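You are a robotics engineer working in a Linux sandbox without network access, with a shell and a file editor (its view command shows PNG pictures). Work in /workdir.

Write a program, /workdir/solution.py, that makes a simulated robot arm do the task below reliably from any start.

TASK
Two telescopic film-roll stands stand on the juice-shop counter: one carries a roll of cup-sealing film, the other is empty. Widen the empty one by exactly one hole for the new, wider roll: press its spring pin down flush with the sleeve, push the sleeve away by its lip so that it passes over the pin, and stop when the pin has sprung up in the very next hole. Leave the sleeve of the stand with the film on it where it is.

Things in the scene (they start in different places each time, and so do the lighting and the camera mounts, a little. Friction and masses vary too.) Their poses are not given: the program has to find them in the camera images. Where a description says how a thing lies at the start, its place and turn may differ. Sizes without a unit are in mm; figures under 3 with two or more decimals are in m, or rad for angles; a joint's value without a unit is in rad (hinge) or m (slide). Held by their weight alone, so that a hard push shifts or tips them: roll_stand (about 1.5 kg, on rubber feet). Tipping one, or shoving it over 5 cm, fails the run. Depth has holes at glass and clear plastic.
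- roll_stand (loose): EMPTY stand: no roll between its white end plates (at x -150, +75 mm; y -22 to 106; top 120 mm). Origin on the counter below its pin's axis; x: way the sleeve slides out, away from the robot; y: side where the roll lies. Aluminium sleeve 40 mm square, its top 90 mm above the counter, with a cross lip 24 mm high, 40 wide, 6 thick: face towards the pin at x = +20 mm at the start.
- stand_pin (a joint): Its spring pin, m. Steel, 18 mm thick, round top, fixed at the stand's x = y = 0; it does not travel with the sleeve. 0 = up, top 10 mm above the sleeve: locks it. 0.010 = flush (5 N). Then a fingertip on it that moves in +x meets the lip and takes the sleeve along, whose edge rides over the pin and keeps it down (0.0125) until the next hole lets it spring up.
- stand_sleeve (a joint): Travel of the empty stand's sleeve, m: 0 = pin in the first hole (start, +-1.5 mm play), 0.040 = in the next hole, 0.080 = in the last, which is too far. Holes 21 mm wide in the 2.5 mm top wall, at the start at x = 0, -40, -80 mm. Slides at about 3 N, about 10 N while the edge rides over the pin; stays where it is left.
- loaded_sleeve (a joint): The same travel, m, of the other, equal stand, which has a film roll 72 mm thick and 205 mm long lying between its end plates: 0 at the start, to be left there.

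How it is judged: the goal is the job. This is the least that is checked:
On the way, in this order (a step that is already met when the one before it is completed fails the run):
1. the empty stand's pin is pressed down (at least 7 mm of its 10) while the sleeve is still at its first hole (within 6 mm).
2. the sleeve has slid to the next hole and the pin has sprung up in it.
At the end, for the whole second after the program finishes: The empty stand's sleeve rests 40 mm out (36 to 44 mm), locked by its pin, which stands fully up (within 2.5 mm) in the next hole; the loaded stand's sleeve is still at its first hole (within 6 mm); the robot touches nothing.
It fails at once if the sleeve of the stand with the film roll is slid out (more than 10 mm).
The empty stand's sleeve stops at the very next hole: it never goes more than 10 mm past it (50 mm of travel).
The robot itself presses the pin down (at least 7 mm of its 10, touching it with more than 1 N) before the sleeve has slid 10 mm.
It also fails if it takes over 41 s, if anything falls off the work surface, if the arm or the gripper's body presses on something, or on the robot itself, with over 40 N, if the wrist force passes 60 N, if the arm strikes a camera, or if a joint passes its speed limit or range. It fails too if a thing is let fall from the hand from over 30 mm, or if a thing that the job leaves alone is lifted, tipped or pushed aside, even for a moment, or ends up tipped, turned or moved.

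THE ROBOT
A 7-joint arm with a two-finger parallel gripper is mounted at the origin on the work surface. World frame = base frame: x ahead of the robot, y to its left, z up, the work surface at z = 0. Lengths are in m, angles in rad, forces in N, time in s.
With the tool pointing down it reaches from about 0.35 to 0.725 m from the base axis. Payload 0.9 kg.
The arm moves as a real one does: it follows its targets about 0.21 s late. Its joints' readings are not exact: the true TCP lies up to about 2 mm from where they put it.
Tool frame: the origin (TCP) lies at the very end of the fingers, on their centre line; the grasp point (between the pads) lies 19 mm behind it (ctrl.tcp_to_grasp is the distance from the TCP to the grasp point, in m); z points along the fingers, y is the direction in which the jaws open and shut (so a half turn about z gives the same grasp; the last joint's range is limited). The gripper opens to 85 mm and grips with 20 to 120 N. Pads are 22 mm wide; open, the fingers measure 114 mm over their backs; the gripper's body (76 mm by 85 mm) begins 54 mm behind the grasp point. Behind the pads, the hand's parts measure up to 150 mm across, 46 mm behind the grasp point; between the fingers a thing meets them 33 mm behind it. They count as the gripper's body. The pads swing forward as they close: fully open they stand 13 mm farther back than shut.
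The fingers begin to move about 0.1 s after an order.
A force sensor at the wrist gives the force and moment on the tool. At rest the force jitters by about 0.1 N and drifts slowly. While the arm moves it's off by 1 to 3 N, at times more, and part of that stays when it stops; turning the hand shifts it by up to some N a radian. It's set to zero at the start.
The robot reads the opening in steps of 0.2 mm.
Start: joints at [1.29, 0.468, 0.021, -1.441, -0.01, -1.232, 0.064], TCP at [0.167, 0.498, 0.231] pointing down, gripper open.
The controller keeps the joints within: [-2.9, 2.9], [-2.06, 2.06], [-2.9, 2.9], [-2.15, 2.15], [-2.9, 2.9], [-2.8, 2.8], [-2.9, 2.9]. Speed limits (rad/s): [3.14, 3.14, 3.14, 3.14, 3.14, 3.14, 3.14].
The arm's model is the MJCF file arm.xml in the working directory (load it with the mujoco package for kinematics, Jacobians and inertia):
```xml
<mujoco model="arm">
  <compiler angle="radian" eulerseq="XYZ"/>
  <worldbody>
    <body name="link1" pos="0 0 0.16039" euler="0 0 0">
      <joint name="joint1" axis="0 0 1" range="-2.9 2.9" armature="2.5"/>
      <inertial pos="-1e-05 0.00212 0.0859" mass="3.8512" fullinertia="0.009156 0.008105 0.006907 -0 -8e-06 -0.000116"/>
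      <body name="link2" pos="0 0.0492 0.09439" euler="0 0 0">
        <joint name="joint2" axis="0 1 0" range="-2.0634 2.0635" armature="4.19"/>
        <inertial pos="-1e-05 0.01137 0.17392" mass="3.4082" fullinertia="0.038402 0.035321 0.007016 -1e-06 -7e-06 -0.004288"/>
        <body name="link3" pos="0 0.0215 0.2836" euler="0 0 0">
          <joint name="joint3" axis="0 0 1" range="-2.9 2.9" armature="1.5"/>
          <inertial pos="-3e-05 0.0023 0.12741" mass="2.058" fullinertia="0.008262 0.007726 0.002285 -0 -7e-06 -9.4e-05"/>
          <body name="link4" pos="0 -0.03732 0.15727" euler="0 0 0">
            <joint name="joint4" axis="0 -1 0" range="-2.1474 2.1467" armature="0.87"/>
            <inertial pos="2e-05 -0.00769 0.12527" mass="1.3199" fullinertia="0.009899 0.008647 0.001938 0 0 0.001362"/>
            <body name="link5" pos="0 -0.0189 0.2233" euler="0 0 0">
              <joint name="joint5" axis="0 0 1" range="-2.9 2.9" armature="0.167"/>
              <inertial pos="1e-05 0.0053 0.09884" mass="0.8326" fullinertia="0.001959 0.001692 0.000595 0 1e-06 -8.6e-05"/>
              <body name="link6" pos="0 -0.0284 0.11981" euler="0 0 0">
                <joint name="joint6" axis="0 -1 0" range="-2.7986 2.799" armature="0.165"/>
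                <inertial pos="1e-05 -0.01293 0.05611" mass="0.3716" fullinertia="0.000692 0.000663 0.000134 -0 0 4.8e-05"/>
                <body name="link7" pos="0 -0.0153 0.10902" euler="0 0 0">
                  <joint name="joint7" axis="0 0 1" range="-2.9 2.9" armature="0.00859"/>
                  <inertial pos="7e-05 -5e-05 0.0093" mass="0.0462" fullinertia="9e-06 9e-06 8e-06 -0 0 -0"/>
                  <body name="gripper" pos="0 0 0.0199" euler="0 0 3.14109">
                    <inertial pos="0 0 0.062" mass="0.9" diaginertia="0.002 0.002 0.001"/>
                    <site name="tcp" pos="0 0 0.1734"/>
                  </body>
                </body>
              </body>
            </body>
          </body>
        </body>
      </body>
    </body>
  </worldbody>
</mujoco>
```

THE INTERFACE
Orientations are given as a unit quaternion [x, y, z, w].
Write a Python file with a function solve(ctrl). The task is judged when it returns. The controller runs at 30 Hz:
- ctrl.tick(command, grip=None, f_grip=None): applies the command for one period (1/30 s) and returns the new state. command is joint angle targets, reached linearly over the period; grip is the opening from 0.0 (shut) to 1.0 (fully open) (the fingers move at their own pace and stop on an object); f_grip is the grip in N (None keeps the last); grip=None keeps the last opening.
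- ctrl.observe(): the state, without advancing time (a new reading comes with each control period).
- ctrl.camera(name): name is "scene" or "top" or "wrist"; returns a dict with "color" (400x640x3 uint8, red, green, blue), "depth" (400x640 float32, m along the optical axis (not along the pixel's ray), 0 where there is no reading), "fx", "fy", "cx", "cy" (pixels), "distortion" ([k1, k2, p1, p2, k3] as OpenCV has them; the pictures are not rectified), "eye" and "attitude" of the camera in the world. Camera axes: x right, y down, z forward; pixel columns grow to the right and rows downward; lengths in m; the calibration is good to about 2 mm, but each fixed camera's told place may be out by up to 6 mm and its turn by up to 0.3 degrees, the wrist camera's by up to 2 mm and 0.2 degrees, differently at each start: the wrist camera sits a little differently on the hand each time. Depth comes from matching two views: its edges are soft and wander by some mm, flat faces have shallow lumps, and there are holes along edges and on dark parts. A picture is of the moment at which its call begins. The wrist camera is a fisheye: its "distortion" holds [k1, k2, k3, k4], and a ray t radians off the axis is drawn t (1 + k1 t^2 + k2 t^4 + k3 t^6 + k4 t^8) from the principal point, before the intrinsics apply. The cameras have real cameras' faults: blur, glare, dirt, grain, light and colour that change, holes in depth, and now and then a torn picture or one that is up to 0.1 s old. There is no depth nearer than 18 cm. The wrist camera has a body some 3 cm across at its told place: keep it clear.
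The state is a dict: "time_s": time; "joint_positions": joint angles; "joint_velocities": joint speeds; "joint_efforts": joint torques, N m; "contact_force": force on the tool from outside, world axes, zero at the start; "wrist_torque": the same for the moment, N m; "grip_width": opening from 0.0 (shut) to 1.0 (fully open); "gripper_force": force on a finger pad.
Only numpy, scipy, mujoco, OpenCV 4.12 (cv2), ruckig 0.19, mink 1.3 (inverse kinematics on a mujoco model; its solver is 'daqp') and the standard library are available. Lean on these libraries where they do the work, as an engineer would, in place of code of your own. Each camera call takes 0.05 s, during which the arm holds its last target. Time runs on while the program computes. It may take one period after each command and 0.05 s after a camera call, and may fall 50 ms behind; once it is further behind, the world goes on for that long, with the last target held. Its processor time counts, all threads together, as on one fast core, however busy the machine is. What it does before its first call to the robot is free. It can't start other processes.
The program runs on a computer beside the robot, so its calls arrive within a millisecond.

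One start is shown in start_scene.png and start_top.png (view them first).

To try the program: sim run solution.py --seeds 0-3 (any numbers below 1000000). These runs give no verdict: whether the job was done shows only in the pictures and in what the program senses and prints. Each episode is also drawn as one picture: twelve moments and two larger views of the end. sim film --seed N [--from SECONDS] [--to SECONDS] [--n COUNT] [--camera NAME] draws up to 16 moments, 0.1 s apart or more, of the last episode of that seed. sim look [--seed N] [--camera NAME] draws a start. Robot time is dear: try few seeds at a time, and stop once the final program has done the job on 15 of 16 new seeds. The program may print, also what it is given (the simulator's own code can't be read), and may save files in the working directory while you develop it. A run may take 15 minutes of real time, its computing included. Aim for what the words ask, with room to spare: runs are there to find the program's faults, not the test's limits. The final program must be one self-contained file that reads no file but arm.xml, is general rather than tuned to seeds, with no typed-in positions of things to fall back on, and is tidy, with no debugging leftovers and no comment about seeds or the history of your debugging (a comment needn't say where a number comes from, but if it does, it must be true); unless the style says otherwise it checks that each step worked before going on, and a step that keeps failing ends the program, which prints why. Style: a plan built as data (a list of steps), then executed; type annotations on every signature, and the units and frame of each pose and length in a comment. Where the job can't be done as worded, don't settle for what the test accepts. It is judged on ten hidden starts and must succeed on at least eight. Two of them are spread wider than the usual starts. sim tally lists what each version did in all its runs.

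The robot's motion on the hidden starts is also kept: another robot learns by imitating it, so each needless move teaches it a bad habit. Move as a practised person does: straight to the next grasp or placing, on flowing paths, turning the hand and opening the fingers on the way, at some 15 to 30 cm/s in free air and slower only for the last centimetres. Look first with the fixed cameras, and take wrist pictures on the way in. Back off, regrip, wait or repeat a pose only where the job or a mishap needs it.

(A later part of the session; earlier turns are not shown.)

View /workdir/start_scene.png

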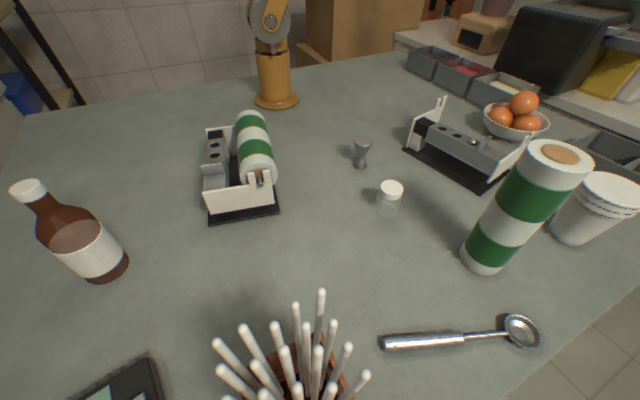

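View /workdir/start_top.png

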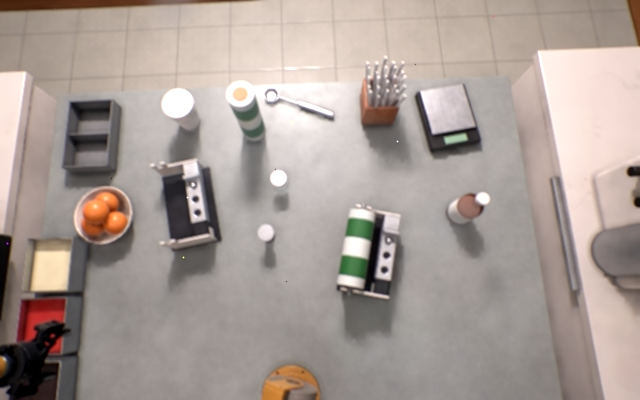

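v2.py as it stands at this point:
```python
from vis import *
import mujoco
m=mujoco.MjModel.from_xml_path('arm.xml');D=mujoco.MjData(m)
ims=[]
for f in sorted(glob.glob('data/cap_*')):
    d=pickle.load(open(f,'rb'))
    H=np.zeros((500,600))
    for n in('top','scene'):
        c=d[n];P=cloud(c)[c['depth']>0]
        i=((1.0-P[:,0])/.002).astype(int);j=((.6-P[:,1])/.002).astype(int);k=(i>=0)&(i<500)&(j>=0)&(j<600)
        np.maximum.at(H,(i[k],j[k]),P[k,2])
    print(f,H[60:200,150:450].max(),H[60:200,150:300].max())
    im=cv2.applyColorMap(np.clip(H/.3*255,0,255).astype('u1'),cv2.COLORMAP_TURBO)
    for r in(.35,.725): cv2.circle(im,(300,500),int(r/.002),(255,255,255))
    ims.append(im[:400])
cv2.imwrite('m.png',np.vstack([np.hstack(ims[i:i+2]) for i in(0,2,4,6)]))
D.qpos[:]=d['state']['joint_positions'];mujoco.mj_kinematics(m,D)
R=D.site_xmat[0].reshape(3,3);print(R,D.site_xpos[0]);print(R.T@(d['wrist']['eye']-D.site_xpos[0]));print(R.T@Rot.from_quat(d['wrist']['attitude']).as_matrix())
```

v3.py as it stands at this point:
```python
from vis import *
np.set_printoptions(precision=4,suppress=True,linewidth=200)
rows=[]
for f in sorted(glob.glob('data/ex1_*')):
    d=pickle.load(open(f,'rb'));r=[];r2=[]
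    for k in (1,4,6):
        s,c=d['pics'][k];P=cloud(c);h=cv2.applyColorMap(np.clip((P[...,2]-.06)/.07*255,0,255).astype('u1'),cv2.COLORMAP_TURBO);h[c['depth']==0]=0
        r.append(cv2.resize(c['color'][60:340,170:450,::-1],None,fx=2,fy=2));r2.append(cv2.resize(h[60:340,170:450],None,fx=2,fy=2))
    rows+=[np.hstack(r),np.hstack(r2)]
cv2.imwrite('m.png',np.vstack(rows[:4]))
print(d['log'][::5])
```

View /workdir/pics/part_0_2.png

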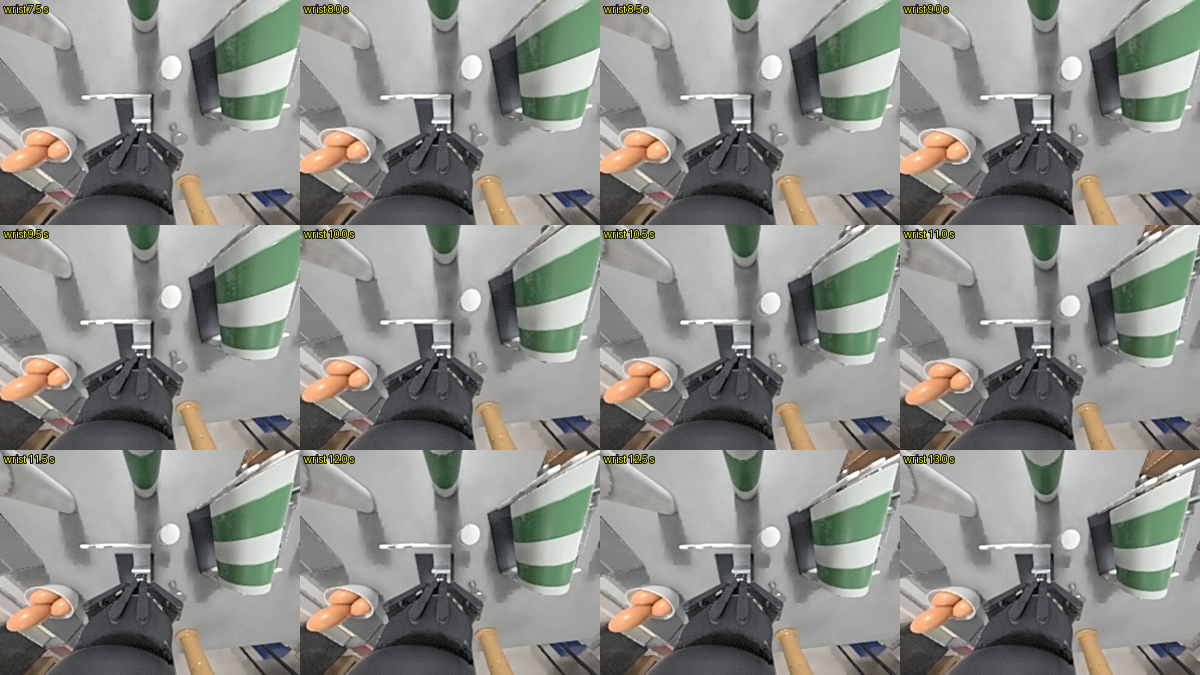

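```bash
cd /workdir; sed '/go(np.r_\[st.to_world(\[.002/,$d' ex2.py > ex3.py; cat >> ex3.py <<'E'
    def at(x,z,T):go(np.r_[st.to_world([x,0,z0+z]),st.yaw],T)
    def down(ph):
        nonlocal F0
        go(p,.4);F0=ctrl.observe()['contact_force'].copy()
        while p[2]>z0-.008:
            p[2]-=.007/30
            if tick(ph)[2]>7.5:break
        go(p,.3,ph)
    at(.048,.035,.8);at(.048,.004,.6);down(1);at(.048,.035,.5);at(.0,.035,.6)
    at(.0,.014,.5);down(2);at(0,.014,.4);at(.005,.014,.3);down(3);at(.003,.014,.5)
    go(p,.4);F0=ctrl.observe()['contact_force'].copy()
    d=np.array([np.cos(st.yaw),np.sin(st.yaw),0,0])
    while st.to_stand(p[:3])[0]<.018:
        p=p+d*.005/30
        if tick(4)[0]<-4:break
    at(.0,.06,.8)
    pickle.dump(dict(st=(st.x,st.y,st.yaw),z0=z0,log=np.array(log),pics=pics),open(f'data/ex3_{st.x:.2f}_{st.y:.2f}.pkl','wb'))
E
sim run ex3.py --seeds 2-3; python -c "
import pickle,glob,numpy as np
np.set_printoptions(precision=1,suppress=True,linewidth=200,threshold=100000)
for f in glob.glob('data/ex3*'):
  d=pickle.load(open(f,'rb'));L=d['log'];print(f,d['z0'])
  for k in (1,2,3):print(k,L[L[:,0]==k][0,5],' '.join(f'{r[7]:.1f}:{r[10]:.1f}' for r in L[L[:,0]==k][::2]))
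  print(4,' '.join(f'{r[5]:.1f}:{r[8]:.1f}' for r in L[L[:,0]==4][::2]))
"
```

```text
seed 2: ran (19.77 s, 0.6 s of it while the program computed)
  peaks (forces smoothed over 0.04 s; joint_speed as a share of its limit): {'wrist_N': 13.77, 'joint_speed': 0.22}
  printed:
    1.3002177 Stand(x=np.float64(0.5425), y=np.float64(0.13750000000000007), yaw=np.float64(-0.2617993877991494))
    [ 8.82e+01  2.33e+01  1.55e+01  7.00e-01  3.85e+01 -7.30e+00  1.00e-01
      9.60e+00  2.29e+01  2.00e-01  1.70e+01  1.51e+02  1.29e+02]
seed 3: ran (20.42 s, 0.79 s of it while the program computed)
  peaks (forces smoothed over 0.04 s; joint_speed as a share of its limit): {'wrist_N': 18.15, 'joint_speed': 0.44}
  printed:
    1.2784207 Stand(x=np.float64(0.40249999999999997), y=np.float64(-0.20749999999999996), yaw=np.float64(0.3665191429188092))
    [ 8.96e+01  2.35e+01  2.19e+01  4.90e+00  3.93e+01 -4.00e-01  4.30e+00
      9.60e+00  2.23e+01 -1.00e-01  1.90e+01  1.53e+02  2.40e+02]
seed 2 drawn, picture: /workdir/pics/film_14_2.png
seed 3 drawn, picture: /workdir/pics/film_14_3.png
2 run
data/ex3_0.40_-0.20.pkl 0.0895574694225516
1 48.143656869650286 93.9:0.0 93.8:0.1 93.6:0.1 93.2:-0.0 92.8:0.1 92.3:-0.0 91.9:-0.1 91.4:0.1 91.0:0.2 90.5:0.3 90.0:0.0 89.7:6.0 89.7:7.8 89.6:11.3 89.6:13.4 89.6:14.8 89.6:15.5
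2 0.07896386273998231 103.9:0.1 103.8:0.1 103.5:0.3 103.2:0.3 102.8:0.2 102.3:0.3 101.9:0.5 101.4:0.3 101.0:0.3 100.5:0.4 100.0:0.2 99.6:2.0 99.3:2.3 98.8:2.4 98.3:2.4 97.8:2.5 97.4:2.9 96.9:3.1 96.4:3.0 95.9:2.9 95.4:3.4 95.0:3.4 94.5:3.1 94.0:3.6 93.6:3.4 93.1:3.9 92.6:3.8 92.2:4.2 91.7:4.3 91.2:4.1 90.8:4.3 90.3:4.8 89.8:4.5 89.4:4.9 88.9:4.9 88.4:5.0 88.0:5.1 87.5:6.8 87.3:10.3 87.2:12.8 87.1:14.3 87.1:15.2 87.1:15.7
3 4.829840400806593 103.6:-0.0 103.6:-0.1 103.6:0.1 103.7:0.0 103.6:0.1 103.7:0.3 103.4:0.1 102.8:-0.4 102.2:-0.2 101.6:0.1 101.0:0.4 100.2:0.2 99.6:2.0 99.2:2.4 98.7:2.5 98.2:2.5 97.6:2.8 97.1:2.9 96.6:2.8 96.1:3.1 95.7:3.2 95.2:3.2 94.7:3.3 94.2:3.5 93.8:3.5 93.3:3.8 92.8:4.0 92.3:4.2 91.9:4.1 91.4:4.1 90.9:4.4 90.4:5.0 89.9:4.7 89.7:10.6 89.6:12.9 89.5:15.0 89.5:16.4 89.5:17.4
4 2.0:-0.1 2.2:0.1 2.4:-0.0 2.6:0.0 2.8:0.1 3.1:0.1 3.3:0.1 3.5:0.1 3.8:0.2 4.0:0.1 4.5:0.4 5.0:0.2 5.6:0.2 6.0:0.1 6.4:-0.1 6.9:-0.0 7.4:0.2 7.8:0.1 8.1:0.4 8.5:0.3 8.6:-1.7 8.7:-2.3 9.0:-2.3 9.4:-2.5 9.8:-2.6 10.2:-2.2 10.6:-2.8 10.7:-4.1
data/ex3_0.54_0.14.pkl 0.08819738396885701
1 48.296903813741075 92.6:0.1 92.5:0.1 92.2:0.1 91.9:0.2 91.5:-0.1 91.0:0.1 90.5:-0.0 90.1:-0.2 89.7:3.3 89.7:4.6 89.6:7.1 89.6:9.7 89.6:11.2 89.5:11.9 89.5:12.3 89.5:12.7
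2 -0.10265433219188856 102.6:0.1 102.5:-0.1 102.2:-0.0 101.9:-0.1 101.4:-0.3 101.0:-0.4 100.5:-0.2 100.1:-0.1 99.6:1.0 99.4:2.1 99.0:2.1 98.5:2.2 98.0:2.6 97.5:2.5 96.9:2.6 96.5:2.7 96.0:2.7 95.5:3.2 95.0:3.5 94.6:3.2 94.1:3.4 93.6:3.5 93.1:3.5 92.7:3.6 92.2:3.8 91.7:3.8 91.3:4.1 90.8:4.0 90.3:4.3 89.9:4.6 89.4:4.6 89.0:6.4 88.8:8.2 88.6:10.3 88.5:11.3 88.5:12.4 88.4:12.5
3 5.276229834938823 103.0:-0.1 102.7:-0.3 102.4:-0.3 102.0:-0.1 101.6:0.1 101.3:-0.0 100.9:0.1 100.5:-0.2 100.2:-0.1 99.9:-0.2 99.5:1.8 99.2:2.2 98.6:2.2 98.0:2.4 97.5:2.3 96.9:2.4 96.4:2.8 95.9:2.8 95.4:3.0 94.9:3.0 94.4:3.0 93.9:3.4 93.4:3.7 93.0:3.8 92.5:3.6 92.0:3.8 91.5:4.4 91.0:4.1 90.5:4.1 90.0:4.3 89.6:6.8 89.5:9.1 89.4:10.9 89.4:12.3 89.4:12.8 89.4:13.1
4 1.1:-0.1 1.6:-0.2 2.0:-0.3 2.5:-0.0 2.9:0.1 3.2:-0.0 3.6:-0.4 3.9:-0.3 4.3:0.2 4.6:0.1 5.1:-0.1 5.6:-0.1 6.1:0.2 6.5:0.1 6.8:-0.4 7.2:-0.3 7.5:-0.3 7.9:-0.1 8.2:-0.2 8.6:0.0 8.9:0.2 9.2:-0.1 9.6:-0.5 9.9:-0.1 10.2:-0.2 10.6:-0.2 10.9:-0.2 11.0:-1.4 11.0:-2.7 11.2:-3.4
```

```bash
cd /workdir; cat > solution.py <<'E'
"""Widen the empty film-roll stand by one hole.

The shut fingers press the spring pin flush, move on to the sleeve's lip and push it until the pin
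springs up in the next hole. The top camera finds the empty stand; the wrist camera measures it on
the way in and inspects the result on the way out; the wrist force guards every contact.

Units are m, rad, N and s throughout. Frames:
  world  the robot's base: x ahead, y left, z up from the counter.
  stand  origin on the counter below the pin: x the way the sleeve slides out, y to the roll's bay.
A pose is [x, y, z, heading, lean] of the TCP: heading is the direction of the tool's x axis (along
the pads' width, towards the wrist camera) about z; lean swings the fingertips forward from
pointing straight down.
"""
from __future__ import annotations

from dataclasses import dataclass, replace
from typing import Any, Callable, Iterator

import cv2
import mink
import mujoco
import numpy as np
import ruckig
from scipy.spatial.transform import Rotation

Array = np.ndarray
Picture = dict[str, Any]

# The stand (m, stand frame, sleeve at its first hole).
SLEEVE_TOP = 0.090
SLEEVE_WIDTH = 0.040
PIN_HEIGHT = 0.010                  # above the sleeve
LIP_HEIGHT = 0.024                  # above the sleeve
LIP_FACE_X = 0.020
LIP_MIDDLE_X = 0.023
HOLE_PITCH = 0.040
PLATE_X = (-0.150, 0.075)
PLATE_Y_END = 0.106
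HELD_TRAVEL = (0.012, 0.028)        # range of sleeve travel in which its wall surely holds the pin down

# Places of the TCP (m, stand frame, sleeve at its first hole).
LIP_CONTACT_X = LIP_FACE_X - 0.010  # the fingertip's front edge meets the lip
LANDING_X = 0.005                   # covers the pin and the hole's rim, yet misses the lip
CRUISE_Z = 0.215
LOOK_Z = 0.170                      # the whole sleeve is beyond the wrist camera's least depth
GLIDE_HEIGHT = 0.004                # above the sleeve, once its wall holds the pin

# The robot.
PERIOD = 1 / 30                     # s
INNER_RADIUS = 0.36                 # m from the base axis: paths bow outwards inside this
OUTER_RADIUS = 0.73                 # m from the base axis: the hand leans beyond this
LEAN = 0.2                          # rad
CAMERA_OFFSET = np.array([0.082, -0.020, 0.142])  # m from the upright TCP: along heading, left, up
CAMERA_CLEARANCE = 0.035            # m around the wrist camera's middle

# Speeds (m/s).
CRUISE_SPEED = 0.28
NEAR_SPEED = 0.15
LOWER_SPEED = 0.035
TOUCH_SPEED = 0.009
RIDE_SPEED = 0.018
SLIDE_SPEED = 0.030

# Forces (N).
PIN_FORCE = 1.5                     # the pin's spring gives at least this on its way down
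FLUSH_FORCE = 7.5                   # more than the spring gives: the fingertip is on the sleeve
JAM_FORCE = 16.0                    # more than the sleeve needs to ride over the pin
LOCK_FORCE = 6.5                    # more than the sleeve needs to slide

# The height map (m, world frame).
MAP_CELL = 0.008
MAP_CORNER = np.array([0.12, -0.64])
MAP_SHAPE = (104, 160)
LEAST_MATCH = 0.85                  # a perfect match of the empty stand scores 1.5

MOST_TRIES = 3
MOST_PICTURES = 10


class StepFailed(Exception):
    """A step's check was not met; the message says why."""


@dataclass(frozen=True)
class Stand:
    """What is known of the empty stand."""

    x: float                    # m, world frame, pin's axis
    y: float                    # m, world frame
    yaw: float                  # rad, from the world's x to the stand's
    travel: float = 0.0         # m the sleeve has slid out
    pin_height: float = 0.0     # m the pin was seen to stand above the sleeve

    @property
    def axes(self) -> Array:
        """The stand's axes as columns, world frame."""
        return Rotation.from_euler("z", self.yaw).as_matrix()

    @property
    def widened(self) -> bool:
        """Whether the pin stands up in the second hole."""
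        return abs(self.travel - HOLE_PITCH) < 0.004 and self.pin_height > 0.8 * PIN_HEIGHT

    def to_world(self, points: Array) -> Array:
        """Points (m) from the stand frame to the world frame."""
        return points @ self.axes.T + [self.x, self.y, 0.0]

    def to_stand(self, points: Array) -> Array:
        """Points (m) from the world frame to the stand frame."""
        return (points - [self.x, self.y, 0.0]) @ self.axes

    def pose(self, x: float, z: float, lean: float = 0.0) -> Array:
        """World pose on the sleeve's centre line at x, z (m, stand frame), with a lean (rad)."""
        return np.r_[self.to_world(np.array([x, 0.0, z])), self.yaw, lean]


# ---------------------------------------------------------------- perception

def point_cloud(picture: Picture, stride: int) -> Array:
    """Points (m, world frame) of every stride-th pixel that has a depth."""
    rows, cols = (stride * index for index in np.nonzero(picture["depth"][::stride, ::stride]))
    if len(rows) == 0:
        return np.empty((0, 3))
    intrinsics = np.array([[picture["fx"], 0, picture["cx"]], [0, picture["fy"], picture["cy"]], [0, 0, 1]])
    distortion = np.asarray(picture["distortion"], float)
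    undistort = cv2.fisheye.undistortPoints if len(distortion) == 4 else cv2.undistortPoints
    rays = undistort(np.c_[cols, rows].astype(np.float32)[:, None], intrinsics, distortion)[:, 0]
    points = np.c_[rays, np.ones(len(rays))] * picture["depth"][rows, cols, None]
    return points @ Rotation.from_quat(picture["attitude"]).as_matrix().T + picture["eye"]


def levelled(points: Array) -> Array:
    """The points (m, world frame) over the map, their z counted from the counter as it is seen."""
    place = (points[:, :2] - MAP_CORNER) / MAP_CELL
    points = points[((place >= 0) & (place < MAP_SHAPE)).all(axis=1)]
    basis = np.c_[points[:, :2], np.ones(len(points))]
    plane = np.zeros(3)
    for tolerance in (0.03, 0.008, 0.004):
        counter = np.abs(points[:, 2] - basis @ plane) < tolerance
        plane = np.linalg.lstsq(basis[counter], points[counter, 2], rcond=None)[0]
    return np.c_[points[:, :2], points[:, 2] - basis @ plane]


def stand_template(yaw: float) -> tuple[Array, Array]:
    """Map kernels of an empty stand turned by yaw (rad): for sleeve-high cells, for raised cells."""
    span = np.arange(-26, 27) * MAP_CELL
    ahead, left = np.meshgrid(span, span, indexing="ij")
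    x = ahead * np.cos(yaw) + left * np.sin(yaw)
    y = left * np.cos(yaw) - ahead * np.sin(yaw)

    def patch(x0: float, x1: float, y0: float, y1: float) -> Array:
        """Kernel that averages over a rectangle (m, stand frame)."""
        cover = (np.clip(np.minimum(x - x0, x1 - x) / MAP_CELL + 0.5, 0, 1)
                 * np.clip(np.minimum(y - y0, y1 - y) / MAP_CELL + 0.5, 0, 1))
        return (cover / cover.sum()).astype(np.float32)

    (near, far), half = PLATE_X, SLEEVE_WIDTH / 2
    plates = sum(patch(at - 0.006, at + 0.006, half + 0.005, PLATE_Y_END) for at in PLATE_X)
    bay = patch(near + 0.02, far - 0.02, half + 0.015, PLATE_Y_END - 0.005)
    beside = patch(near, far, -half - 0.022, -half - 0.006)
    beyond = patch(near - 0.03, near - 0.01, -half, PLATE_Y_END) + patch(far + 0.01, far + 0.03, -half, PLATE_Y_END)
    return patch(near, far, -half, half), 0.25 * plates - bay - 0.5 * beside - 0.25 * beyond


TEMPLATES = {float(yaw): stand_template(yaw) for yaw in np.radians(np.arange(-72, 73, 4))}


def match_stand(points: Array) -> tuple[float, Stand]:
    """Score and place of the best match of an empty stand to levelled points (m, world frame)."""
    heights = np.zeros(MAP_SHAPE)
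    np.maximum.at(heights, tuple(((points[:, :2] - MAP_CORNER) / MAP_CELL).astype(int).T), points[:, 2])
    layers = (np.abs(heights - SLEEVE_TOP - 0.002) < 0.016, heights > SLEEVE_TOP / 2)
    matches = []
    for yaw, kernels in TEMPLATES.items():
        scores = sum(cv2.filter2D(layer.astype(np.float32), -1, kernel, borderType=cv2.BORDER_CONSTANT)
                     for layer, kernel in zip(layers, kernels))
        cell = np.array(np.unravel_index(scores.argmax(), MAP_SHAPE))
        matches.append((float(scores.max()), Stand(*(MAP_CORNER + (cell + 0.5) * MAP_CELL), yaw)))
    return max(matches, key=lambda match: match[0])


def sleeve_centre_line(top: Array) -> Array | None:
    """Slope and offset (m) of y over x, from points on the sleeve's top (m, stand frame)."""
    slices = np.floor(top[:, 0] / 0.005)
    middles = []
    for index in np.unique(slices):
        x, y = top[slices == index, :2].T
        if abs(np.ptp(y) - SLEEVE_WIDTH) < 0.0045:
            middles.append((x.mean(), (y.min() + y.max()) / 2))
    return np.polyfit(*np.transpose(middles), 1) if len(middles) >= 8 else None


def measure_stand(picture: Picture, guess: Stand) -> Stand | None:
    """The stand as a wrist picture shows it near the guess; None if the picture is of no use."""
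    points = guess.to_stand(point_cloud(picture, 1))
    x, y, z = points.T
    points = points[(x > -0.11) & (x < 0.12) & (np.abs(y) < 0.045) & (np.abs(z - SLEEVE_TOP - 0.01) < 0.03)]
    if len(points) < 500:
        return None
    x, y, z = points.T
    height = z - np.median(z)   # m above the sleeve, whose top holds most of the points
    lip = (np.abs(height - LIP_HEIGHT) < 0.005) & (np.abs(y) < 0.03)
    if lip.sum() < 40:
        return None
    lip_x = np.median(x[lip])
    line = sleeve_centre_line(points[(np.abs(height) < 0.004) & (x < lip_x + 0.04)])
    if line is None:
        return None

    pin = ((height > 0.004) & (height < PIN_HEIGHT + 0.003)
           & (x < lip_x - 0.010) & (np.abs(y - np.polyval(line, x)) < 0.012))
    if pin.sum() >= 30:
        pin &= np.abs(x - np.median(x[pin])) < 0.012
    if pin.sum() >= 30:
        pin_x, pin_height = x[pin].mean(), np.percentile(height[pin], 90)
    else:
        pin_x, pin_height = lip_x - LIP_MIDDLE_X - np.clip(lip_x - LIP_MIDDLE_X, *HELD_TRAVEL), 0.0
    origin = guess.to_world(np.array([pin_x, np.polyval(line, pin_x), 0.0]))
    return Stand(origin[0], origin[1], guess.yaw + np.arctan(line[0]), lip_x - LIP_MIDDLE_X - pin_x, pin_height)


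def agreed_stand(views: list[Stand]) -> Stand | None:
    """The mean of the latest view and an earlier one that confirms it, if there is one."""
    tolerance = [0.002, 0.002, 0.03, 0.002, 0.002]  # m, m, rad, m, m
    values = np.array([[view.x, view.y, view.yaw, view.travel, view.pin_height] for view in views])
    for earlier in values[-2::-1]:
        if np.all(np.abs(earlier - values[-1]) < tolerance):
            return Stand(*(earlier + values[-1]) / 2)
    return None


def lean_for_push(stand: Stand, points: Array) -> float:
    """Lean (rad) for the end of the push: none, unless reach or tall points (m, world) ask for it."""
    end = stand.pose(LIP_CONTACT_X + HOLE_PITCH, SLEEVE_TOP)[:3]
    camera = end + stand.axes @ CAMERA_OFFSET
    tall = points[points[:, 2] > camera[2] - CAMERA_CLEARANCE]
    in_the_way = np.linalg.norm(tall[:, :2] - camera[:2], axis=1) < CAMERA_CLEARANCE
    return LEAN if in_the_way.sum() >= 3 or np.hypot(*end[:2]) > OUTER_RADIUS else 0.0


# ---------------------------------------------------------------- motion

class Arm:
    """Streams jerk-limited TCP motion, whose goal may change on the way, with the fingers shut."""

    def __init__(self, ctrl: Any) -> None:
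        model = mujoco.MjModel.from_xml_path("arm.xml")
        self._ctrl = ctrl
        self._data = mujoco.MjData(model)
        self._ik = mink.Configuration(model)
        self._limits = [mink.ConfigurationLimit(model, min_distance_from_limits=0.04)]
        self._reach = mink.FrameTask("tcp", "site", position_cost=1.0, orientation_cost=0.3)
        self._elbow_up = mink.PostureTask(model, cost=[0, 0, 0.01, 0, 0.01, 0, 0])
        self._elbow_up.set_target(np.zeros(model.nq))
        self._planner = ruckig.Ruckig(5)
        self._request = ruckig.InputParameter(5)
        self._path = ruckig.Trajectory(5)
        self._path_time = 0.0   # s along the current path
        self.state = ctrl.observe()
        self._ik.update(self.state["joint_positions"])
        x_axis = self._tcp().xmat.reshape(3, 3)[:, 0]
        self._request.current_position = [*self.position, np.arctan2(x_axis[1], x_axis[0]), 0.0]

    def _tcp(self) -> Any:
        """The TCP's site as the joint readings put it."""
        self._data.qpos[:] = self.state["joint_positions"]
        mujoco.mj_kinematics(self._ik.model, self._data)
        return self._data.site("tcp")

    @property
    def position(self) -> Array:
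        """Where the TCP is (m, world frame)."""
        return self._tcp().xpos.copy()

    @property
    def setpoint(self) -> Array:
        """The pose last commanded (m and rad, world frame); the arm follows it late."""
        return np.array(self._request.current_position)

    @property
    def force(self) -> Array:
        """The force on the tool (N, world axes)."""
        return np.array(self.state["contact_force"])

    @property
    def path_done(self) -> bool:
        """Whether the setpoint has reached the goal."""
        return self._path_time >= self._path.duration

    def aim(self, goal: Array, speed: float, end_speed: float = 0.0, straight: bool = True) -> None:
        """Head for a pose (m and rad, world frame) at a speed, to pass it at end_speed (m/s).

        If not straight, the speed is the vertical one and the hand gets above the goal as soon as it can.
        """
        way = goal[:3] - self.setpoint[:3]
        way /= max(np.linalg.norm(way), 1e-9)
        request = self._request
        request.target_position = goal
        request.target_velocity = [*(end_speed * way if straight else [0.0, 0.0, -end_speed]), 0.0, 0.0]
        limits = [speed * max(np.abs(way).max(), 0.5)] * 3 if straight else [CRUISE_SPEED, CRUISE_SPEED, speed]
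        request.max_velocity = [*limits, 1.2, 0.5]
        request.max_acceleration = [0.5, 0.5, 0.5, 2.5, 2.0]
        request.max_jerk = [3.0, 3.0, 3.0, 15.0, 15.0]
        request.synchronization = ruckig.Synchronization.Phase if straight else ruckig.Synchronization.No
        self._planner.calculate(request, self._path)
        self._path_time = 0.0

    def halt(self, pose: Array) -> None:
        """Drop the path and put the setpoint, at rest, on a nearby pose (m and rad, world frame)."""
        self._request.current_position = pose
        self._request.current_velocity = self._request.current_acceleration = [0.0] * 5
        self.aim(pose, TOUCH_SPEED)

    def tick(self) -> None:
        """Advance along the path by one control period."""
        request = self._request
        self._path_time += PERIOD
        request.current_position, request.current_velocity, request.current_acceleration = (
            self._path.at_time(self._path_time))
        self.state = self._ctrl.tick(self._joints_for(self.setpoint), grip=0.0)

    def follow(self, settle: float = 0.0) -> Iterator[None]:
        """Run the path to its end and for settle (s) more, yielding after each period."""
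        while self._path_time < self._path.duration + settle:
            self.tick()
            yield

    def look(self, camera: str) -> Picture:
        """Take a picture."""
        return self._ctrl.camera(camera)

    def _joints_for(self, pose: Array) -> Array:
        """Joint angles (rad) for a pose (m and rad, world frame), kept from folding the elbow."""
        radius = np.hypot(*pose[:2])
        bow = 5.0 * max(INNER_RADIUS - radius, 0.0) ** 2  # m outwards
        turn = Rotation.from_euler("ZYX", [pose[3], -pose[4], np.pi]).as_matrix()
        place = np.r_[pose[:2] * (1 + bow / radius), pose[2]]
        self._reach.set_target(mink.SE3.from_rotation_and_translation(mink.SO3.from_matrix(turn), place))
        for _ in range(3):
            step = mink.solve_ik(self._ik, [self._reach, self._elbow_up], 1.0, "daqp", 1e-3, limits=self._limits)
            self._ik.integrate_inplace(step, 1.0)
        return self._ik.q.copy()


# ---------------------------------------------------------------- steps

@dataclass
class Job:
    """What the steps share."""

    arm: Arm
    stand: Stand | None = None
    lean: float = 0.0               # rad, for the end of the push
    sleeve_z: float = SLEEVE_TOP    # m, world frame: the sleeve's top as the fingertip felt it
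    free_force: Array | None = None  # N, world axes: the sensor's reading just before contact

    @property
    def tcp(self) -> Array:
        """Where the TCP is (m, stand frame)."""
        return self.stand.to_stand(self.arm.position)

    @property
    def load(self) -> Array:
        """The contact force on the fingertip (N, stand axes)."""
        return (self.arm.force - self.free_force) @ self.stand.axes

    def yield_to_contact(self) -> None:
        """Stop pressing on: bring the setpoint back to where the TCP is."""
        self.arm.halt(np.r_[self.arm.position, self.arm.setpoint[3:]])


def find_stand(job: Job) -> None:
    """Find the stand with an empty bay in the top camera's depth."""
    points = levelled(point_cloud(job.arm.look("top"), 2))
    score, stand = match_stand(points)
    if score < LEAST_MATCH:
        raise StepFailed(f"no empty stand in view (best match {score:.2f})")
    job.stand, job.lean = stand, lean_for_push(stand, points)


def survey(job: Job) -> Iterator[None]:
    """Take wrist pictures as the hand moves, until two agree; yields whenever job.stand is updated."""
    views: list[Stand] = []
    guess = job.stand
    for _ in range(MOST_PICTURES):
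        view = measure_stand(job.arm.look("wrist"), guess)
        if view is not None:
            views.append(view)
            agreed = agreed_stand(views)
            if agreed is not None:
                job.stand = agreed
                return
        for _ in range(4):
            job.arm.tick()
    raise StepFailed("the wrist camera gave no two agreeing views of the sleeve")


def approach(job: Job) -> None:
    """Fly to the pin, shutting the fingers, and measure the stand while curving down to it."""
    arm, goal = job.arm, job.stand.pose(LANDING_X, LOOK_Z)
    if np.linalg.norm(goal[:2] - arm.setpoint[:2]) > 0.1:
        arm.aim(job.stand.pose(LANDING_X, CRUISE_Z), CRUISE_SPEED)
        while np.linalg.norm(goal[:2] - arm.setpoint[:2]) > 0.07:
            arm.tick()
    arm.aim(goal, 0.07, straight=False)
    while np.linalg.norm(goal[:2] - arm.position[:2]) > 0.05 and not arm.path_done:
        arm.tick()
    survey(job)
    if job.stand.travel > HOLE_PITCH + 0.004:
        raise StepFailed(f"the sleeve is already {1000 * job.stand.travel:.0f} mm out")
    if arm.state["grip_width"] > 0.05:
        raise StepFailed("the fingers have not shut")


def press_pin(job: Job) -> None:
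    """Come down just before the lip and press until the fingertip rests on the sleeve."""
    arm, stand = job.arm, job.stand
    x = LANDING_X + stand.travel
    arm.aim(stand.pose(x, SLEEVE_TOP + LIP_HEIGHT + 0.008), NEAR_SPEED, LOWER_SPEED, straight=False)
    for _ in arm.follow():
        pass
    job.free_force = arm.force
    trace = []  # (TCP height in m, force reading in N), world frame
    for z, speed, end_speed in ((SLEEVE_TOP + 0.004, LOWER_SPEED, TOUCH_SPEED), (SLEEVE_TOP - 0.007, TOUCH_SPEED, 0.0)):
        arm.aim(stand.pose(x, z), speed, end_speed, straight=False)
        for _ in arm.follow():
            height = job.tcp[2] - SLEEVE_TOP
            trace.append((height, job.load[2]))
            if PIN_HEIGHT + 0.003 < height < LIP_HEIGHT - 0.004:
                job.free_force += 0.3 * (arm.force - job.free_force)
            if job.load[2] > FLUSH_FORCE:
                job.yield_to_contact()
                if height > 0.004:
                    raise StepFailed(f"the fingertip stopped {1000 * height:.0f} mm above the sleeve")
                job.sleeve_z = job.tcp[2]
                spring = [force for at, force in trace if 0.001 < at - height < 0.005]
                if stand.pin_height > 0 and stand.travel < HELD_TRAVEL[0] and np.median(spring) < PIN_FORCE:
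                    raise StepFailed("the fingertip missed the pin")
                return
    raise StepFailed("the fingertip did not meet the sleeve")


def push_over_pin(job: Job) -> None:
    """Slide along the flush pin to the lip and push until the sleeve's wall holds the pin down."""
    arm = job.arm
    held_x = LIP_CONTACT_X + HELD_TRAVEL[0]
    arm.halt(job.stand.pose(LANDING_X + job.stand.travel, job.sleeve_z))
    arm.aim(job.stand.pose(held_x + 0.012, job.sleeve_z), RIDE_SPEED)
    for _ in arm.follow(settle=0.3):
        if -job.load[0] > JAM_FORCE:
            job.yield_to_contact()
            break
        if job.tcp[0] > held_x:
            return
    raise StepFailed("the sleeve did not pass over the pin")


def push_to_hole(job: Job) -> None:
    """Lift off the sleeve's top and push the lip on, by one hole in all or until the pin locks it."""
    arm = job.arm
    end_x = LIP_CONTACT_X + HOLE_PITCH
    arm.aim(job.stand.pose(end_x + 0.001, job.sleeve_z + GLIDE_HEIGHT, job.lean), SLIDE_SPEED)
    for _ in arm.follow(settle=0.25):
        near_end = job.tcp[0] > end_x - 0.008
        if -job.load[0] > (LOCK_FORCE if near_end else JAM_FORCE):
            job.yield_to_contact()
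            break
    if job.tcp[0] < end_x - 0.008:
        raise StepFailed("the sleeve stuck before the next hole")


def withdraw(job: Job) -> None:
    """Rise back and away from the lip, to where the wrist camera sees both pin and lip."""
    job.arm.aim(job.stand.pose(LANDING_X, LOOK_Z + 0.01), NEAR_SPEED)
    for _ in job.arm.follow():
        pass


def inspect(job: Job) -> None:
    """See that the pin stands up in the second hole."""
    survey(job)
    if not job.stand.widened:
        raise StepFailed(f"the sleeve is {1000 * job.stand.travel:.0f} mm out "
                         f"and the pin {1000 * job.stand.pin_height:.0f} mm up")


# ---------------------------------------------------------------- plan

@dataclass(frozen=True)
class Step:
    """One entry of the plan; its action raises StepFailed if its check is not met."""

    name: str
    action: Callable[[Job], None]
    resume_at: str                                      # the step to go on from after a failure
    recover: Callable[[Job], None] | None = None        # what to do before that
    needed: Callable[[Job], bool] = lambda job: True


def not_widened(job: Job) -> bool:
    """Whether the sleeve has yet to reach the second hole."""
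    return not job.stand.widened


def pin_not_held(job: Job) -> bool:
    """Whether the sleeve has yet to pass over the pin."""
    return job.stand.travel < HELD_TRAVEL[0]


PLAN = [
    Step("find the stand", find_stand, "find the stand"),
    Step("approach", approach, "approach", withdraw),
    Step("press the pin", press_pin, "approach", withdraw, not_widened),
    Step("push over the pin", push_over_pin, "approach", withdraw, pin_not_held),
    Step("push to the next hole", push_to_hole, "approach", withdraw, not_widened),
    Step("withdraw", withdraw, "withdraw", None, not_widened),
    Step("inspect", inspect, "approach"),
]


def execute(plan: list[Step], job: Job) -> bool:
    """Run the plan; False if a step kept failing."""
    names = [step.name for step in plan]
    failures = dict.fromkeys(names, 0)
    index = 0
    while index < len(plan):
        step = plan[index]
        try:
            if step.needed(job):
                step.action(job)
            index += 1
        except StepFailed as reason:
            failures[step.name] += 1
            print(f"'{step.name}' failed ({failures[step.name]} of {MOST_TRIES} tries): {reason}")
            if step.recover is not None:
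                step.recover(job)
            if failures[step.name] == MOST_TRIES:
                return False
            index = names.index(step.resume_at)
    return True


def solve(ctrl: Any) -> None:
    """Widen the empty stand by one hole."""
    cv2.setNumThreads(1)
    job = Job(Arm(ctrl))
    if execute(PLAN, job):
        print(f"Done: sleeve {1000 * job.stand.travel:.1f} mm out, pin {1000 * job.stand.pin_height:.1f} mm up.")
    else:
        print("Gave up: the stand is not known to be widened.")
E
sed -i 's/def survey(job: Job) -> Iterator\[None\]:/def survey(job: Job) -> None:/; s/until two agree; yields whenever job.stand is updated\./until two agree on the stand./; s/import dataclass, replace/import dataclass/' solution.py
cat > tail.py <<'E'

import pickle as _pk
_solve=solve
def solve(ctrl):
    log=[];views=[];cur=['']
    g=globals();T=Arm.tick;M=measure_stand;J=[]
    def tick(a):
        T(a);log.append((cur[0],a.state['time_s'],a.setpoint,a.position,a.force,np.array(a.state['joint_positions']),J[0].stand,None if J[0].free_force is None else J[0].free_force.copy()))
    Arm.tick=tick
    def ms(p,guess):
        v=M(p,guess);views.append((cur[0],p,guess,v));return v
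    g['measure_stand']=ms
    def wrap(s):
        def f(job):
            J[:]=[job];cur[0]=s.name;s.action(job)
        return Step(s.name,f,s.resume_at,s.recover,s.needed)
    PLAN[:]=[wrap(s) for s in PLAN]
    try:_solve(ctrl)
    finally:
        t=lambda s:None if s is None else (s.x,s.y,s.yaw,s.travel,s.pin_height)
        s0=log[0][6];name=f'data/run_{s0.x:.3f}_{s0.y:.3f}_{s0.yaw:.2f}.pkl'
        _pk.dump(dict(log=[(*l[:6],t(l[6]),l[7]) for l in log],views=[(a,p,t(b),t(c)) for a,p,b,c in views],lean=J[0].lean),open(name,'wb'))
        A=[l[6] for l in log if l[0]=='press the pin'][0]
        print(name,'lean',J[0].lean,'pics',''.join('x' if v[3] is None else v[0][0] for v in views),'start travel %.1f'%(1000*A.travel),'sleeve_z %.1f'%(1000*J[0].sleeve_z),'shift',(1000*A.to_stand(np.array([J[0].stand.x,J[0].stand.y,0]))[:2]).round(1))
E
cat > show.py <<'E'
import pickle,sys,numpy as np
from solution import Stand
d=pickle.load(open(sys.argv[1],'rb'));L=d['log'];k=int(sys.argv[2]) if len(sys.argv)>2 else 2
A=Stand(*[l[6] for l in L if l[0]=='press the pin'][0])
for v in d['views']:print(v[0],None if v[3] is None else (1000*np.r_[A.to_stand(np.r_[v[3][:2],0])[:2],v[3][2]-A.yaw,v[3][3:]]).round(1))
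for i in range(1,len(L),k):
    l=L[i];v=np.linalg.norm(l[3]-L[i-1][3])/(l[1]-L[i-1][1])
    if np.linalg.norm(A.to_stand(l[3])[:2])>.15:continue
    F=(l[4]-(0 if l[7] is None else l[7]))@A.axes
    print(f'{l[0][:9]:9s} {l[1]:5.2f} v{v*1000:4.0f}',*(f'{x:6.1f}' for x in np.r_[1000*A.to_stand(l[2][:3]),1000*A.to_stand(l[3]),F]))
E
cat > offl.py <<'E'
import solution as S,glob,pickle,time,numpy as np
for f in sorted(glob.glob('data/cap_*')):
    d=pickle.load(open(f,'rb'))
    for n in('top','top2'):
        t=time.process_time();P=S.levelled(S.point_cloud(d[n],2));sc,st=S.match_stand(P);t=time.process_time()-t
        Q=st.to_stand(P);rest=P[~((np.abs(Q[:,0]+.04)<.14)&(np.abs(Q[:,1]-.04)<.09))]
        print(f,round(sc,2),np.round([st.x,st.y,st.yaw],3),S.lean_for_push(st,P),round(t,3),'second',round(S.match_stand(rest)[0],2))
for f in sorted(glob.glob('data/ex1_*')):
    d=pickle.load(open(f,'rb'))
    for s,c in d['pics'][1:6]:
        t=time.process_time();v=S.measure_stand(c,S.Stand(*d['st']));print(np.round([v.x,v.y,v.yaw,v.travel,v.pin_height],4),round(time.process_time()-t,3))
E
OMP_NUM_THREADS=1 python offl.py
```

```text
data/cap_0_1380.pkl 1.14 [ 0.42  -0.212  0.419] 0.0 0.407 second 0.55
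data/cap_0_1380.pkl 1.18 [ 0.42  -0.212  0.419] 0.0 0.65 second 0.46
data/cap_1_1387.pkl 1.17 [ 0.404 -0.204  0.419] 0.0 0.43 second 0.51
data/cap_1_1387.pkl 1.16 [ 0.404 -0.212  0.349] 0.0 0.413 second 0.48
data/cap_2_1386.pkl 1.2 [ 0.54   0.14  -0.279] 0.0 0.404 second 0.33
data/cap_2_1386.pkl 1.24 [ 0.54   0.14  -0.279] 0.0 0.448 second 0.41
data/cap_3_1379.pkl 1.19 [ 0.548  0.116 -0.279] 0.0 0.409 second 0.47
data/cap_3_1379.pkl 1.17 [ 0.54   0.116 -0.349] 0.0 0.396 second 0.47
data/cap_4_2166.pkl 1.25 [ 0.644 -0.228  0.   ] 0.2 0.399 second 0.46
data/cap_4_2166.pkl 1.22 [ 0.644 -0.228  0.   ] 0.2 0.521 second 0.43
data/cap_5_2169.pkl 1.16 [ 0.412 -0.3    0.   ] 0.0 0.399 second 0.46
data/cap_5_2169.pkl 1.15 [ 0.412 -0.3    0.   ] 0.0 0.397 second 0.51
data/cap_6_2223.pkl 1.31 [0.492 0.156 0.209] 0.0 0.394 second 0.44
data/cap_6_2223.pkl 1.26 [0.492 0.156 0.209] 0.0 0.427 second 0.45
data/cap_7_2228.pkl 1.25 [0.42  0.204 0.14 ] 0.0 0.447 second 0.43
data/cap_7_2228.pkl 1.24 [0.42  0.204 0.14 ] 0.0 0.866 second 0.42
[ 4.003e-01 -2.031e-01  3.650e-01 -4.000e-04  9.800e-03] 0.089
[ 0.4003 -0.203   0.3656 -0.0007  0.0096] 0.037
[ 3.999e-01 -2.033e-01  3.672e-01 -3.000e-04  9.500e-03] 0.023
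[ 0.4    -0.2031  0.3651 -0.0004  0.0098] 0.077
[ 0.4007 -0.2028  0.3648 -0.001   0.0096] 0.015
[ 5.346e-01  1.396e-01 -2.569e-01  3.000e-04  1.000e-02] 0.024
[ 5.350e-01  1.399e-01 -2.529e-01  3.000e-04  9.600e-03] 0.016
[ 0.5355  0.1398 -0.2525 -0.      0.01  ] 0.016
[ 5.355e-01  1.400e-01 -2.606e-01 -2.000e-04  9.900e-03] 0.015
[ 0.536   0.1398 -0.2577 -0.0009  0.0094] 0.016
[ 0.6523 -0.2216  0.0438 -0.0009  0.0096] 0.018
[ 0.6527 -0.2219  0.0411 -0.001   0.0102] 0.02
[ 0.6528 -0.2218  0.0419 -0.0009  0.0099] 0.016
[ 6.528e-01 -2.220e-01  4.480e-02 -4.000e-04  9.900e-03] 0.014
[ 0.6529 -0.2218  0.0441 -0.001   0.0092] 0.015
```

```bash
cd /workdir; python - <<'E'
s=open('solution.py').read()
s=s.replace('from scipy.spatial','from scipy import fft\nfrom scipy.spatial')
s=s.replace('MAP_SHAPE = (104, 160)','MAP_SHAPE = (128, 160)')
s=s.replace('''def stand_template(yaw: float) -> tuple[Array, Array]:
    """Map kernels of an empty stand turned by yaw (rad): for sleeve-high cells, for raised cells."""
    span = np.arange(-26, 27) * MAP_CELL
    ahead, left = np.meshgrid(span, span, indexing="ij")
''','''def stand_template(yaw: float) -> Array:
    """Spectra of the kernels that score sleeve-high and raised map cells as an empty stand at yaw (rad)."""
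    ahead, left = np.meshgrid(*(fft.fftfreq(cells) * cells * MAP_CELL for cells in MAP_SHAPE), indexing="ij")
''')
s=s.replace('''    return patch(near, far, -half, half), 0.25 * plates - bay - 0.5 * beside - 0.25 * beyond
''','''    return fft.rfft2([patch(near, far, -half, half), 0.25 * plates - bay - 0.5 * beside - 0.25 * beyond]).conj()
''')
s=s.replace('''    layers = (np.abs(heights - SLEEVE_TOP - 0.002) < 0.016, heights > SLEEVE_TOP / 2)
''','''    layers = fft.rfft2(np.float32([np.abs(heights - SLEEVE_TOP - 0.002) < 0.016, heights > SLEEVE_TOP / 2]))
''')
s=s.replace('''    for yaw, kernels in TEMPLATES.items():
        scores = sum(cv2.filter2D(layer.astype(np.float32), -1, kernel, borderType=cv2.BORDER_CONSTANT)
                     for layer, kernel in zip(layers, kernels))
''','''    for yaw, template in TEMPLATES.items():
        scores = fft.irfft2((layers * template).sum(axis=0))
''')
s=s.replace('np.arange(-72, 73, 4)','np.arange(-75, 76, 3)')
open('solution.py','w').write(s)
E
OMP_NUM_THREADS=1 python offl.py | head -16; cat solution.py tail.py > dbg.py; sim run dbg.py --seeds 2-4
```

```text
data/cap_0_1380.pkl 1.14 [ 0.42  -0.212  0.419] 0.0 0.042 second 0.55
data/cap_0_1380.pkl 1.18 [ 0.42  -0.212  0.419] 0.0 0.08 second 0.46
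data/cap_1_1387.pkl 1.18 [ 0.404 -0.212  0.367] 0.0 0.036 second 0.54
data/cap_1_1387.pkl 1.16 [ 0.404 -0.204  0.419] 0.0 0.028 second 0.49
data/cap_2_1386.pkl 1.22 [ 0.54   0.14  -0.262] 0.0 0.026 second 0.32
data/cap_2_1386.pkl 1.26 [ 0.54   0.14  -0.262] 0.0 0.228 second 0.41
data/cap_3_1379.pkl 1.22 [ 0.548  0.116 -0.314] 0.0 0.037 second 0.49
data/cap_3_1379.pkl 1.17 [ 0.54   0.116 -0.367] 0.0 0.036 second 0.47
data/cap_4_2166.pkl 1.25 [ 0.644 -0.228  0.   ] 0.2 0.035 second 0.47
data/cap_4_2166.pkl 1.22 [ 0.644 -0.228  0.   ] 0.2 0.034 second 0.42
data/cap_5_2169.pkl 1.16 [ 0.412 -0.3    0.   ] 0.0 0.04 second 0.48
data/cap_5_2169.pkl 1.16 [ 0.412 -0.3   -0.052] 0.0 0.033 second 0.52
data/cap_6_2223.pkl 1.31 [0.492 0.156 0.209] 0.0 0.032 second 0.45
data/cap_6_2223.pkl 1.26 [0.492 0.156 0.209] 0.0 0.03 second 0.44
data/cap_7_2228.pkl 1.26 [0.42  0.204 0.157] 0.0 0.033 second 0.43
data/cap_7_2228.pkl 1.26 [0.42  0.204 0.157] 0.0 0.03 second 0.42
seed 2: ran (10.7 s, 0.75 s of it while the program computed)
  peaks (forces smoothed over 0.04 s; joint_speed as a share of its limit): {'wrist_N': 16.41, 'joint_speed': 0.19}
  printed:
    Done: sleeve 39.2 mm out, pin 9.8 mm up.
    data/run_0.540_0.140_-0.26.pkl lean 0.0 pics aaii start travel 0.4 sleeve_z 89.6 shift [0.6 0.4]
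seed 3: ran (11.4 s, 0.52 s of it while the program computed)
  peaks (forces smoothed over 0.04 s; joint_speed as a share of its limit): {'wrist_N': 17.33, 'joint_speed': 0.28}
  printed:
    Done: sleeve 40.7 mm out, pin 9.8 mm up.
    data/run_0.404_-0.212_0.37.pkl lean 0.0 pics aaii start travel -0.6 sleeve_z 89.7 shift [1.  0.6]
seed 4: ran (11.98 s, 0.7 s of it while the program computed)
  peaks (forces smoothed over 0.04 s; joint_speed as a share of its limit): {'wrist_N': 15.76, 'joint_speed': 0.3}
  printed:
    Done: sleeve 41.4 mm out, pin 9.7 mm up.
    data/run_0.644_-0.228_0.00.pkl lean 0.2 pics aaii start travel -0.6 sleeve_z 89.5 shift [0.1 0.1]
seed 2 drawn, picture: /workdir/pics/film_17_2.png
seed 3 drawn, picture: /workdir/pics/film_17_3.png
seed 4 drawn, picture: /workdir/pics/film_17_4.png
3 run
```

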